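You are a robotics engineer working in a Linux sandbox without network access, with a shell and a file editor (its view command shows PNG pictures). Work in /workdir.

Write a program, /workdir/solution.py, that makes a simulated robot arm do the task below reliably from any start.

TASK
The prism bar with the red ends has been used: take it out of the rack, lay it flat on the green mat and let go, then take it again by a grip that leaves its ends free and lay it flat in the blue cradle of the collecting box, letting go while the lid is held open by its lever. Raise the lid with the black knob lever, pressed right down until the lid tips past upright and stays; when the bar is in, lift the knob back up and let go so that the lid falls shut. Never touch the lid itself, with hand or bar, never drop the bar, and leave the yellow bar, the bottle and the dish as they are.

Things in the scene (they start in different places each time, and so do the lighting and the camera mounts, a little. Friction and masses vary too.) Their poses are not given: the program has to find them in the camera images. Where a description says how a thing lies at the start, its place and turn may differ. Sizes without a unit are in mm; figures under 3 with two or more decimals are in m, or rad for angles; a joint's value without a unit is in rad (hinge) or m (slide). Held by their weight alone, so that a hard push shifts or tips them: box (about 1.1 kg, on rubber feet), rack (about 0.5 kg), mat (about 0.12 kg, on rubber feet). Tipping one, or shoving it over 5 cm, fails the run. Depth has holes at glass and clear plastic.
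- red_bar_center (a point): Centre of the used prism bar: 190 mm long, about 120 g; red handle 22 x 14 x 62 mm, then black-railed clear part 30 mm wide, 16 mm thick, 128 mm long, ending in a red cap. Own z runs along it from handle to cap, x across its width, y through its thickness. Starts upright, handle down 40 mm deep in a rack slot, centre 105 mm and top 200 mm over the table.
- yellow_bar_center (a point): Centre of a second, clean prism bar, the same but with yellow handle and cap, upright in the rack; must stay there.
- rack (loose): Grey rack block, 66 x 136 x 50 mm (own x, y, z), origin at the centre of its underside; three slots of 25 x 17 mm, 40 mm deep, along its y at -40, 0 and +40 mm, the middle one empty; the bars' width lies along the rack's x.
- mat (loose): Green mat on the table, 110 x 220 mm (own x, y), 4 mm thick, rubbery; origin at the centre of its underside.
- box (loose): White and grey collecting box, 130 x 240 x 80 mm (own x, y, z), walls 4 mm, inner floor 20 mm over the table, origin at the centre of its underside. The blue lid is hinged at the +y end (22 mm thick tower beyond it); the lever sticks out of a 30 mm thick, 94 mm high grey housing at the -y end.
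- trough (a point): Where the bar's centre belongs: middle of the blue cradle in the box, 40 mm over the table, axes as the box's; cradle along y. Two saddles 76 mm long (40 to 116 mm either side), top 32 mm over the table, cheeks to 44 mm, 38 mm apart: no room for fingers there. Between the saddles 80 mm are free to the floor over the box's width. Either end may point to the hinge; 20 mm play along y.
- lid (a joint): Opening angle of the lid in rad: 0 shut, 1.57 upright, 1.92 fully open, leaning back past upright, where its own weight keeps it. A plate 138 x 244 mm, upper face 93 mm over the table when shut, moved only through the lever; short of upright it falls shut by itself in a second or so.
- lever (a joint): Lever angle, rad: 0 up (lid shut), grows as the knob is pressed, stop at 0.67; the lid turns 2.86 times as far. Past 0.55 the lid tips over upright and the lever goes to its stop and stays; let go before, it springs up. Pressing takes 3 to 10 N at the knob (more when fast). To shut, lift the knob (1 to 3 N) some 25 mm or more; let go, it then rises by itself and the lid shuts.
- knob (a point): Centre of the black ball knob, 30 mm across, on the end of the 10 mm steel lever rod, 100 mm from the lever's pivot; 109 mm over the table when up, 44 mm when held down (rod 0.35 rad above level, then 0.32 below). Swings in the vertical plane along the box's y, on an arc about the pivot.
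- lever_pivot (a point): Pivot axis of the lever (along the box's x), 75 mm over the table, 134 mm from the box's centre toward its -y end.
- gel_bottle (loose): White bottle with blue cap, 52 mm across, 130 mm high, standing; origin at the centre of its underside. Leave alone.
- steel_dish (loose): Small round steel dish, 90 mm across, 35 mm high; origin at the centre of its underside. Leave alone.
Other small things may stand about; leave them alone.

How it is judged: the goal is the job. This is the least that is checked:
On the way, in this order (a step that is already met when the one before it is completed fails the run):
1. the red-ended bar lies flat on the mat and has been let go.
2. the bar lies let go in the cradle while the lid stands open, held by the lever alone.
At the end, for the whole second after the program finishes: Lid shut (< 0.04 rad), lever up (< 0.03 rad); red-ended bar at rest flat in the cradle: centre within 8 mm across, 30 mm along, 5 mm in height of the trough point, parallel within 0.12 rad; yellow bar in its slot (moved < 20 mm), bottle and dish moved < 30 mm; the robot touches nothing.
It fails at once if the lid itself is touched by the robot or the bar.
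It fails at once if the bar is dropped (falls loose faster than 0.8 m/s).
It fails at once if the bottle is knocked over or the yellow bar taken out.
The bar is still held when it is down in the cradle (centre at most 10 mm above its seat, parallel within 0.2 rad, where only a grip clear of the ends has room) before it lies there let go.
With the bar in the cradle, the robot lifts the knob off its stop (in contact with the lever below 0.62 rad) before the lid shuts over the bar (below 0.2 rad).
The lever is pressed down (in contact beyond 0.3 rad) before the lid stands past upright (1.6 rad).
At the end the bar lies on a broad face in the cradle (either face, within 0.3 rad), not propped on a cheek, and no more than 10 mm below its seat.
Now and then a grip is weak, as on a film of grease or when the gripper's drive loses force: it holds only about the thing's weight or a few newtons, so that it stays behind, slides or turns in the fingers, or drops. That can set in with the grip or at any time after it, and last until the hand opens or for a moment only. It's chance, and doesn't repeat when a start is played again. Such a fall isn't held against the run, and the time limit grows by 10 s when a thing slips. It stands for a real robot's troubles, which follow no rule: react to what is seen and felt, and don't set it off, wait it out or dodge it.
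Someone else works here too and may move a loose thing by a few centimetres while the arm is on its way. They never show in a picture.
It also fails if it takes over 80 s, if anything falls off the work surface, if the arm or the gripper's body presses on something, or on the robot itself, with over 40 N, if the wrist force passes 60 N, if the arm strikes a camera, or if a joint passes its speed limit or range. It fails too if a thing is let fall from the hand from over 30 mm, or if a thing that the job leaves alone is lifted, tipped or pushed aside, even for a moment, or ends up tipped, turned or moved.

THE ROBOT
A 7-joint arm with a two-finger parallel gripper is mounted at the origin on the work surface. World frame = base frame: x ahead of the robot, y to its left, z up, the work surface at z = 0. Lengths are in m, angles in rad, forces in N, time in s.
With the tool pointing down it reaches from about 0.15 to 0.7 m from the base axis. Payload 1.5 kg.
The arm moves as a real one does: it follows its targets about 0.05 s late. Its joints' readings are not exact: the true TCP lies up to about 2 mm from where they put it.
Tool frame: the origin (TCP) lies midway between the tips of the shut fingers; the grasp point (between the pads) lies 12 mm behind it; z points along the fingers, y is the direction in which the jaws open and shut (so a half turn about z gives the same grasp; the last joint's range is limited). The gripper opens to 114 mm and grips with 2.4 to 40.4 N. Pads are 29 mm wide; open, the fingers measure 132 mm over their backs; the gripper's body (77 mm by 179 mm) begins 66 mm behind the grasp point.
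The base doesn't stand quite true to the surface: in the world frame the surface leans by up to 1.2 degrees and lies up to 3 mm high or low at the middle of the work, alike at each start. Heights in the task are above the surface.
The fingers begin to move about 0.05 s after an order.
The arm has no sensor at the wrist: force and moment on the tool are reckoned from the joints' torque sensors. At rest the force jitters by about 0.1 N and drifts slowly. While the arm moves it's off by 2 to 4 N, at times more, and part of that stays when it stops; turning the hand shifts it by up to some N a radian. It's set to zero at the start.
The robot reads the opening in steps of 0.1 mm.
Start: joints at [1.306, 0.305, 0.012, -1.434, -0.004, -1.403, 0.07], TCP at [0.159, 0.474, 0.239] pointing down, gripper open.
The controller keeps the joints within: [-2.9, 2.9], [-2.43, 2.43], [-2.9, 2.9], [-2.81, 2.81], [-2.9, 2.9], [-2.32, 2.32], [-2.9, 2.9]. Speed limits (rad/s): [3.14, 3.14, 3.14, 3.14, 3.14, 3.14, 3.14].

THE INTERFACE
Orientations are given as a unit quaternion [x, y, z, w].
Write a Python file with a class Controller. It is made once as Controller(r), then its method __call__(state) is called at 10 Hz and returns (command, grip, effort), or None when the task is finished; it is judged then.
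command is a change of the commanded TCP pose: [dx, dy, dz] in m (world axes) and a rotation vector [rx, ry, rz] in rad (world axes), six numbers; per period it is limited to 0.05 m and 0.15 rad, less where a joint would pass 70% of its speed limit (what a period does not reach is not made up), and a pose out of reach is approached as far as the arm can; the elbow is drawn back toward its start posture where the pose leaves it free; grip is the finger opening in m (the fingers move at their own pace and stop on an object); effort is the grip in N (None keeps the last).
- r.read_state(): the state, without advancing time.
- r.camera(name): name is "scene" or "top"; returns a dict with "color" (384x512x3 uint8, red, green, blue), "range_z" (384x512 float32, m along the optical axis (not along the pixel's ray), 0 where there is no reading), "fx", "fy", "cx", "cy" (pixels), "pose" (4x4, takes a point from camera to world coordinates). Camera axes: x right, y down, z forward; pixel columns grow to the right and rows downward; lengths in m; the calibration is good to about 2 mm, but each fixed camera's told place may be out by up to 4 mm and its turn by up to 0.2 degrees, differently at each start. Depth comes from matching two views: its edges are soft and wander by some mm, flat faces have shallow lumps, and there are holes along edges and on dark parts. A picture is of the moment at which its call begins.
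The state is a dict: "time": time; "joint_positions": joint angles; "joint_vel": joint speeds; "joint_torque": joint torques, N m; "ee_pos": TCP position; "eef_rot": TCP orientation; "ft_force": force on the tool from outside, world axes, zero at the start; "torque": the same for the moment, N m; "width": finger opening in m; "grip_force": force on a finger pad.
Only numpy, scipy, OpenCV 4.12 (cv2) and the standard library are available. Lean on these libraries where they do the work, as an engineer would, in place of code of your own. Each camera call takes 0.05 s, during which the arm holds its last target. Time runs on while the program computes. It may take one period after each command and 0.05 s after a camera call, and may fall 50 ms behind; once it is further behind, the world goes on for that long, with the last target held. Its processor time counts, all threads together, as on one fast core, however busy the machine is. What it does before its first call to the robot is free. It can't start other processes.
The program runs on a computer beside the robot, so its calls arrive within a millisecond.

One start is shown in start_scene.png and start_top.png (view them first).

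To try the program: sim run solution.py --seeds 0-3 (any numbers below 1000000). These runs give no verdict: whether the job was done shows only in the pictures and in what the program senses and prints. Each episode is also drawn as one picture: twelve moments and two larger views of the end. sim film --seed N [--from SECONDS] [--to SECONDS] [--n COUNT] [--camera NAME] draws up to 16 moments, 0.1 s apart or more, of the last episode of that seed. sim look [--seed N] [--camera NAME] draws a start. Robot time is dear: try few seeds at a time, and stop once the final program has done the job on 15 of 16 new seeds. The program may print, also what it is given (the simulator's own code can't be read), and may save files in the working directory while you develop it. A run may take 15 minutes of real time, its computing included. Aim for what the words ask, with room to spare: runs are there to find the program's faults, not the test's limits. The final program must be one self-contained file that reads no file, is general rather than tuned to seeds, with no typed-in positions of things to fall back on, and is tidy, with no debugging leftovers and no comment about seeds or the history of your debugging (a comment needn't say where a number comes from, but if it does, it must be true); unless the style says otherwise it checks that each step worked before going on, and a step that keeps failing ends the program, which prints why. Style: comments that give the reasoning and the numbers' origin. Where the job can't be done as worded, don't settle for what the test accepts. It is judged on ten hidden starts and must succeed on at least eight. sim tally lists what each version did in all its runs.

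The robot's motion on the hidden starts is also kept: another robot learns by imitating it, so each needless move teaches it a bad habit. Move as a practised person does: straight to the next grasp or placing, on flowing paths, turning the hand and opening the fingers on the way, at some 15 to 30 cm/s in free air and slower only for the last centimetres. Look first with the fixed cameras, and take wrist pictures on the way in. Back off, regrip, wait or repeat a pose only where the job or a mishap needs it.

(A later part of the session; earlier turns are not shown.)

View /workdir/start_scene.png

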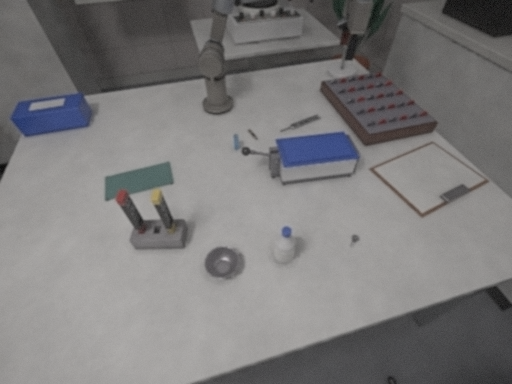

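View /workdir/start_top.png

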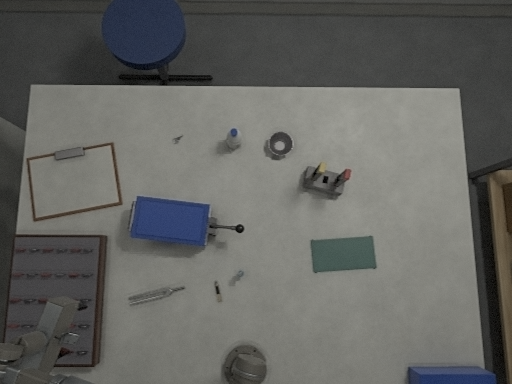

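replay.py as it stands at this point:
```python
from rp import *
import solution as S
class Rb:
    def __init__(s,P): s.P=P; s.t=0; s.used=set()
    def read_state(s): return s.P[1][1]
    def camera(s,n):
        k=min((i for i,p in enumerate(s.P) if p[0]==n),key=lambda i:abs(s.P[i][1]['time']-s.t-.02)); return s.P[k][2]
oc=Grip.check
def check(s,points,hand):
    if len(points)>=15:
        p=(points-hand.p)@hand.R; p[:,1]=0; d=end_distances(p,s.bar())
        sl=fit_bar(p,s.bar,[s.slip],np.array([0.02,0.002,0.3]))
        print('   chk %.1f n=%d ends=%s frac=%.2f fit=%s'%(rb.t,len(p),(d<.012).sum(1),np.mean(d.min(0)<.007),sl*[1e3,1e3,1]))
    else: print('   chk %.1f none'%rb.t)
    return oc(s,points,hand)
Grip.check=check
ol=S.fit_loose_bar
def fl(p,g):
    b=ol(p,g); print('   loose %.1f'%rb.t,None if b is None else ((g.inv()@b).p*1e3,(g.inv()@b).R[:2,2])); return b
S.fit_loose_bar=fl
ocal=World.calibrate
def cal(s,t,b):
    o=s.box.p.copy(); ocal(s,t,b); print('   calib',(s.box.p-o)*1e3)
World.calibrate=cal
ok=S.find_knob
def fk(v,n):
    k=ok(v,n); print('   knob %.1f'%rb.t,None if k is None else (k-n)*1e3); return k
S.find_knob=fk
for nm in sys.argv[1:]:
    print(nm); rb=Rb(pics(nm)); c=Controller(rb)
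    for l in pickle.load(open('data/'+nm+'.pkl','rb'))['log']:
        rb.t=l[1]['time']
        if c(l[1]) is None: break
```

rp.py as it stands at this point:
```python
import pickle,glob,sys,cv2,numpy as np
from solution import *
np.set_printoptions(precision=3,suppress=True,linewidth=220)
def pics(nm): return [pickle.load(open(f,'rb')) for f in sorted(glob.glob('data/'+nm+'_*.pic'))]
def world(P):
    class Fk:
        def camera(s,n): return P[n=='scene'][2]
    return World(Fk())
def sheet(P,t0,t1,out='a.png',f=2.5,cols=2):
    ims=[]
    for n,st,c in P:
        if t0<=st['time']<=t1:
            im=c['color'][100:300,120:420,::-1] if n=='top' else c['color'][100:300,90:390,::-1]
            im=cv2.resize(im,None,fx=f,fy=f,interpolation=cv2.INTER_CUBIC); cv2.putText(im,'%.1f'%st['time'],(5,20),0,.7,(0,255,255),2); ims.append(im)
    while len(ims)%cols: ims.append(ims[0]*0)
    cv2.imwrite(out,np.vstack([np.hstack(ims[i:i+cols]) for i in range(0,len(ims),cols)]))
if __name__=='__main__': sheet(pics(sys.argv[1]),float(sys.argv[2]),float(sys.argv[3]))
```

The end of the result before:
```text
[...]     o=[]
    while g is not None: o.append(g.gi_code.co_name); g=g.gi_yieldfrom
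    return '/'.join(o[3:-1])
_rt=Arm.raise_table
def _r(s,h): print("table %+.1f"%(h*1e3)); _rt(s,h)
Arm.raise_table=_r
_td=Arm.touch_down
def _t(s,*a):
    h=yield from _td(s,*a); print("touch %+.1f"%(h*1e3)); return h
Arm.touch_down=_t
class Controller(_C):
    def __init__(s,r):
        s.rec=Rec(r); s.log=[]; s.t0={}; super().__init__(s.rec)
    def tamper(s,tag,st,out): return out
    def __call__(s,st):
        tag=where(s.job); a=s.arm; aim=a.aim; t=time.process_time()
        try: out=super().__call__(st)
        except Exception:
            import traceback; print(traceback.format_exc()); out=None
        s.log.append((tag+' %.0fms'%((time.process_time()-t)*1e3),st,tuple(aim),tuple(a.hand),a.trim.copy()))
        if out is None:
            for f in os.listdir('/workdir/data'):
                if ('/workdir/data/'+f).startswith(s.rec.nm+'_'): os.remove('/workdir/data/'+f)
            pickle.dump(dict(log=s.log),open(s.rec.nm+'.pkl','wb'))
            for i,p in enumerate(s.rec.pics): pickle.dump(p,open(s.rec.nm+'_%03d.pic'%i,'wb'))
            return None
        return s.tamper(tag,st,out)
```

```bash
cd /workdir && sed -n '358,$p' src/a_geom.py; sed -n 1,178p src/b_see.py
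```

```bash
cd /workdir && python3 replay.py e_0.3408 e_0.3486 e_0.3401 2>&1 | cut -c1-200; python3 rp.py e_0.3408 12 40
```

View /workdir/a.png

```text
    if least > 0.015:
        raise Failure("no clear way for the hand")
    return curve(*best)


# ---------------------------------------------------------------- seeing

def back_project(shot):
    """Each pixel's ray in the world frame, scaled to unit depth."""
    v, u = np.indices(shot["range_z"].shape)
    rays = np.dstack([(u - shot["cx"]) / shot["fx"], (v - shot["cy"]) / shot["fy"], np.ones(u.shape)])
    return rays @ shot["pose"][:3, :3].T


def in_work_area(points):
    """The part of the table ahead of the robot that it can reach, with a border."""
    return (points[..., 0] > 0.15) & (np.hypot(points[..., 0], points[..., 1]) < 0.85)


def table_plane(shot):
    """Upward normal of the table, and a point of it mid-work, as this camera has them."""
    depth = shot["range_z"][::3, ::3]
    points = (back_project(shot)[::3, ::3] * depth[..., None] + shot["pose"][:3, 3])[depth > 0]
    points = points[in_work_area(points) & (np.abs(points[:, 2]) < 0.025)]
    rows = np.column_stack([points[:, :2] - [0.5, 0], np.ones(len(points))])
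    keep = np.ones(len(points), bool)
    for _ in range(4):
        fit = np.linalg.lstsq(rows[keep], points[keep, 2], rcond=None)[0]
        error = rows @ fit - points[:, 2]
        keep = np.abs(error) < 2.5 * error[keep].std()
    return unit(np.array([-fit[0], -fit[1], 1])), np.array([0.5, 0, fit[2]])


def tilt_between(a, b):
    """The small rotation that takes unit vector a to b."""
    return turn(np.cross(a, b), 1)


class Camera:
    """A fixed camera in the table frame, levelled so that the table it sees is z = 0."""

    def __init__(self, shot, plane, table):
        normal, spot = plane
        told = Pose(shot["pose"][:3, 3], shot["pose"][:3, :3])
        level = table.R.T @ tilt_between(normal, table.R[:, 2])
        self.origin = (table.inv() @ told).p
        self.origin[2] = (told.p - spot) @ normal
        self.rays = (back_project(shot) @ level.T).astype(np.float32)
        lens = np.array([[shot["fx"], 0, shot["cx"]], [0, shot["fy"], shot["cy"]], [0, 0, 1]])
        self.matrix = lens @ (level @ told.R).T
        points = self.rays * shot["range_z"][..., None] + self.origin
        bare = in_work_area(points) & (np.abs(points[..., 2]) < 0.005)
        self.white = np.median(shot["color"][bare], axis=0).astype(np.float32)

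    def project(self, points):
        """Pixel and depth of points."""
        uvw = (points - self.origin) @ self.matrix.T
        return uvw[..., :2] / uvw[..., 2:], uvw[..., 2]

    def meet(self, pixels, spot, normal=UP):
        """Where the rays of these pixels meet a plane."""
        rays = np.insert(np.asarray(pixels, float), 2, 1, axis=-1) @ np.linalg.inv(self.matrix).T
        return self.origin + rays * ((spot - self.origin) @ normal / (rays @ normal))[..., None]


class View:
    """One picture: 3-D points, and colours in units of the table's, whatever the light."""

    def __init__(self, camera, shot):
        self.camera = camera
        self.depth = shot["range_z"]
        self.points = camera.rays * self.depth[..., None] + camera.origin.astype(np.float32)
        self.height = cv2.medianBlur(np.where(self.depth > 0, self.points[..., 2], np.float32(-1)), 3)
        self.rgb = cv2.split(cv2.GaussianBlur(shot["color"] / camera.white, (3, 3), 0.6))
        self.light = sum(self.rgb) / 3

    def tint(self, colour):
        """How strong a colour is at each pixel, in units of what counts as that colour.

        Shade scales a tint, so dark pixels are judged against their brightness; glare only
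        adds white, so bright ones are not.
        """
        r, g, b = self.rgb
        more, less, least = {"red": (r, g, 0.20), "yellow": (g, b, 0.15),
                             "green": (g, r, 0.08), "blue": (b, r, 0.20)}[colour]
        return (more - less) / (least * (np.minimum(self.light, 0.6) + 0.1))

    def cloud(self, colour):
        """The measured points of a colour, and their rays."""
        mask = (self.tint(colour) > 1.25) & (self.depth > 0)
        return self.points[mask].astype(float), self.camera.rays[mask]


def blobs(mask, least):
    """Pixel coordinates (u, v) of each connected patch of at least this size, largest first."""
    count, labels, stats, _ = cv2.connectedComponentsWithStats(mask.astype(np.uint8))
    found = []
    for k in sorted(range(1, count), key=lambda k: -stats[k, cv2.CC_STAT_AREA]):
        x, y, w, h, area = stats[k]
        if area >= least:
            found.append(np.argwhere(labels[y:y + h, x:x + w] == k)[:, ::-1] + [x, y])
    return found


def values(image, pixels):
    return image[pixels[:, 1], pixels[:, 0]]


def grow(mask, pixels):
    return cv2.dilate(mask.astype(np.uint8), np.ones((2 * pixels + 1,) * 2, np.uint8)) > 0


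# A flat coloured shape: rectangles (y of centre, width, length) along a thing's y axis,
# the height of their middle and of their top.  Outlines in colour are much sharper than in
# depth, so shapes are fitted to colour, and depth only says which pixels are hidden.
# The saddles' width and the lid's thickness are estimated from the pictures.
Patch = namedtuple("Patch", "colour rectangles height top")
MAT = Patch("green", [(0, *MAT_SIZE)], 0.003, MAT_TOP)
LID = Patch("blue", [(0.002, *LID_SIZE)], 0.087, LID_TOP)
SADDLES = Patch("blue", [(-0.078, 0.050, 0.076), (0.078, 0.050, 0.076)], 0.036, 0.044)
RED_ENDS = [((HANDLE_LENGTH - BAR_LENGTH) / 2, HANDLE_WIDTH, HANDLE_LENGTH),
            ((BAR_LENGTH - CAP_LENGTH) / 2, BAR_WIDTH, CAP_LENGTH)]


def fit_patch(view, patch, guess, search=0.05, may_turn=True):
    """Pose of a patch near `guess`, and the share of it in view; (None, 0) if it isn't there."""
    camera = view.camera
    half = np.array([max(w for _, w, _ in patch.rectangles) / 2 + search,
                     max(abs(y) + l / 2 for y, _, l in patch.rectangles) + search])
    corners, _ = camera.project(np.array([guess.at(x * half[0], y * half[1], patch.height)
                                          for x, y in product((-1, 1), repeat=2)]))
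    u0, v0 = np.maximum(corners.min(0).astype(int), 0)
    u1, v1 = np.minimum(corners.max(0).astype(int) + 1, view.depth.shape[::-1])
    pixels = np.mgrid[u0:u1, v0:v1].reshape(2, -1).T
    if half[0] > 0.09:
        pixels = pixels[pixels.sum(1) % 3 == 0]     # a large shape needs fewer
    spots = ((camera.meet(pixels, patch.height * UP) - guess.p) @ guess.R)[:, :2]
    near = (np.abs(spots) < half).all(1)
    pixels, all_spots = pixels[near], spots[near]
    seen = ~values(grow((view.height > patch.top + 0.012) | (view.height < -0.5), 1), pixels)
    spots, tint = all_spots[seen], values(view.tint(patch.colour), pixels[seen])
    if (tint > 1).sum() < 20:
        return None, 0.0
    inside = np.clip(2 * tint / np.median(tint[tint > 1]) - 0.5, 0, 1)

    def shape(change, softness, at):
        c, s = np.cos(change[2] * may_turn), np.sin(change[2] * may_turn)
        x, y = ((at - change[:2]) @ np.array([[c, -s], [s, c]])).T
        depth = np.max([np.minimum(w / 2 - np.abs(x), l / 2 - np.abs(y - centre))
                        for centre, w, l in patch.rectangles], axis=0)
        return expit(depth / softness)

    def misfit(change, softness):
        # The second part holds to the guess whatever the picture leaves open.
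        return np.r_[shape(change, softness, spots) - inside, change / [0.03, 0.03, 0.3]]

    change = np.zeros(3)
    for softness in (0.006, 0.0013):
        change = least_squares(misfit, change, args=(softness,), method="lm",
                               x_scale=[0.01, 0.01, 0.1], ftol=1e-3).x
    model = shape(change, 0.0013, all_spots) > 0.5
    found = inside > 0.5
    if (model[seen] & found).sum() < 0.65 * (model[seen] | found).sum():
        return None, 0.0
    return (Pose(guess.at(*change[:2], 0), guess.R @ turn(UP, change[2] * may_turn)),
            seen[model].mean())


def find_patch(view, patch):
    """Search the work area for a one-rectangle patch."""
    size = np.array(patch.rectangles[0][1:])
    for pixels in blobs(view.tint(patch.colour) > 1, 300):
        spots = view.camera.meet(pixels, patch.height * UP)
        spread, axes = np.linalg.eigh(np.cov(spots[:, :2].T))
        if (in_work_area(spots.mean(0)) and np.abs(np.sqrt(12 * spread) - size).max() < 0.04
                and abs(np.median(values(view.height, pixels)) - patch.top) < 0.015):
            return fit_patch(view, patch, flat_pose(spots.mean(0), axes[:, 1]))[0]
    return None


def find_cap(view, colour, near=None):
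    """Centre of an upright bar's cap, if it is in full view."""
```

```text
e_0.3408
   chk 8.4 n=148 ends=[ 22 107] frac=0.72 fit=[ 0.129 -1.791  0.037]
   chk 9.1 n=97 ends=[23 70] frac=0.89 fit=[-1.647 -0.89   0.031]
   chk 9.7 n=160 ends=[116  42] frac=0.97 fit=[-0.438  0.009  0.02 ]
   chk 10.4 n=227 ends=[197  11] frac=0.84 fit=[ 2.949 -0.114 -0.005]
   loose 12.3 (array([0.875, 1.332, 2.518]), array([-0.018, -0.005]))
   calib [-2.11  -0.049  0.   ]
   chk 14.0 n=50 ends=[36 10] frac=0.88 fit=[-3.829  2.875 -0.017]
   knob 14.0 [-28.17  -69.094   0.   ]
   chk 14.7 n=97 ends=[96  0] frac=0.91 fit=[ 0.    -0.031 -0.079]
   knob 14.7 [0.537 0.549 0.   ]
   chk 15.3 n=136 ends=[79 39] frac=0.78 fit=[-3.061 -3.386 -0.036]
   knob 15.3 [ 0.96  -0.087  0.   ]
   chk 17.6 n=153 ends=[115  25] frac=0.78 fit=[-2.395 -4.271 -0.028]
   knob 17.6 [-28.524 -68.963   0.   ]
   chk 18.3 n=132 ends=[110  18] frac=0.86 fit=[-1.095 -4.016 -0.038]
   knob 18.3 [ 0.385 -1.031  0.   ]
   chk 18.8 n=140 ends=[80 33] frac=0.72 fit=[-2.91  -3.044 -0.042]
   knob 18.8 [0.537 0.549 0.   ]
   chk 21.1 n=150 ends=[110  26] frac=0.81 fit=[-1.951 -4.047 -0.029]
   knob 21.1 [-28.616 -68.988   0.   ]
   chk 21.8 n=143 ends=[113  20] frac=0.83 fit=[-1.405 -4.104 -0.036]
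   knob 21.8 [ 0.96  -0.087  0.   ]
   chk 22.3 n=138 ends=[74 38] frac=0.73 fit=[-2.956 -3.355 -0.037]
   knob 22.3 [0. 0. 0.]
   chk 24.6 n=149 ends=[116  23] frac=0.81 fit=[-1.925 -4.122 -0.027]
   knob 24.6 [-30.39  -68.683   0.   ]
   chk 25.3 n=137 ends=[104  20] frac=0.83 fit=[-1.106 -3.936 -0.037]
   knob 25.3 [-23.41  -69.058   0.   ]
   chk 26.1 n=106 ends=[96  6] frac=0.92 fit=[-1.684 -2.842 -0.034]
   knob 26.1 [2.07  5.361 0.   ]
Giving up: the cradle is not to be seen
e_0.3486
   chk 8.9 n=351 ends=[102 180] frac=0.75 fit=[-0.482 -0.79  -0.   ]
   chk 9.6 n=107 ends=[37 62] frac=0.86 fit=[-2.494 -0.133 -0.011]
   chk 10.2 n=168 ends=[95 64] frac=0.85 fit=[-3.259  0.016  0.002]
   chk 10.9 n=328 ends=[237  12] frac=0.67 fit=[-1.068  0.784  0.075]
   loose 12.8 (array([-0.549,  0.148, -2.692]), array([-0.069,  0.005]))
   calib [0. 0. 0.]
   chk 14.6 n=186 ends=[114  47] frac=0.82 fit=[0.453 0.761 0.011]
   knob 14.6 [0.259 3.934 0.   ]
   chk 15.3 n=169 ends=[112  48] frac=0.92 fit=[0.356 0.754 0.005]
   knob 15.3 [0.259 3.934 0.   ]
   chk 15.9 n=180 ends=[123  54] frac=0.90 fit=[1.657 1.312 0.009]
   knob 15.9 [0.259 3.934 0.   ]
   chk 16.7 n=214 ends=[133  52] frac=0.75 fit=[6.319 1.371 0.016]
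   knob 16.7 [0.046 5.025 0.   ]
17.8 s: the bar stopped 10 mm above its seat
18.8 s: the bar stopped 11 mm above its seat
   knob 21.5 [0.259 3.934 0.   ]
   loose 22.3 (array([ 0.922, -0.2  ,  4.519]), array([0.008, 0.016]))
Done: the bar is in the cradle and the lid is shut.
e_0.3401
   chk 8.1 n=265 ends=[ 59 175] frac=0.81 fit=[ 2.11  -0.396 -0.013]
   chk 8.8 n=179 ends=[ 64 101] frac=0.88 fit=[-2.096  0.173 -0.011]
   chk 9.4 n=239 ends=[151  82] frac=0.88 fit=[-2.603 -0.563 -0.008]
   chk 10.3 n=333 ends=[255  20] frac=0.72 fit=[ 1.483 -2.24  -0.036]
   loose 12.1 (array([-3.678,  1.274,  0.049]), array([0.004, 0.012]))
   calib [0.544 0.018 0.   ]
   chk 13.8 n=187 ends=[138  39] frac=0.89 fit=[ 1.625  1.389 -0.014]
   knob 13.8 [-1.752 -0.483  0.   ]
   chk 14.5 n=170 ends=[124  39] frac=0.89 fit=[1.001 0.603 0.001]
   knob 14.5 [0.517 1.848 0.   ]
   chk 15.1 n=178 ends=[122  39] frac=0.84 fit=[ 2.469 -1.663 -0.049]
   knob 15.1 None
   chk 16.0 n=207 ends=[117  54] frac=0.75 fit=[-3.015 -1.696 -0.051]
   knob 16.0 [1.003 0.553 0.   ]
   knob 18.5 [ 0.571 -1.087  0.   ]
   loose 19.2 (array([-2.945,  1.87 , -2.602]), array([-0.008,  0.022]))
Done: the bar is in the cradle and the lid is shut.
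```

```text
read_image /workdir/a.png failed: ret.returncode=1, ret.stderr=b'convert: the picture is 1500x5000 pixels; each side may be at most 4096\n'
```

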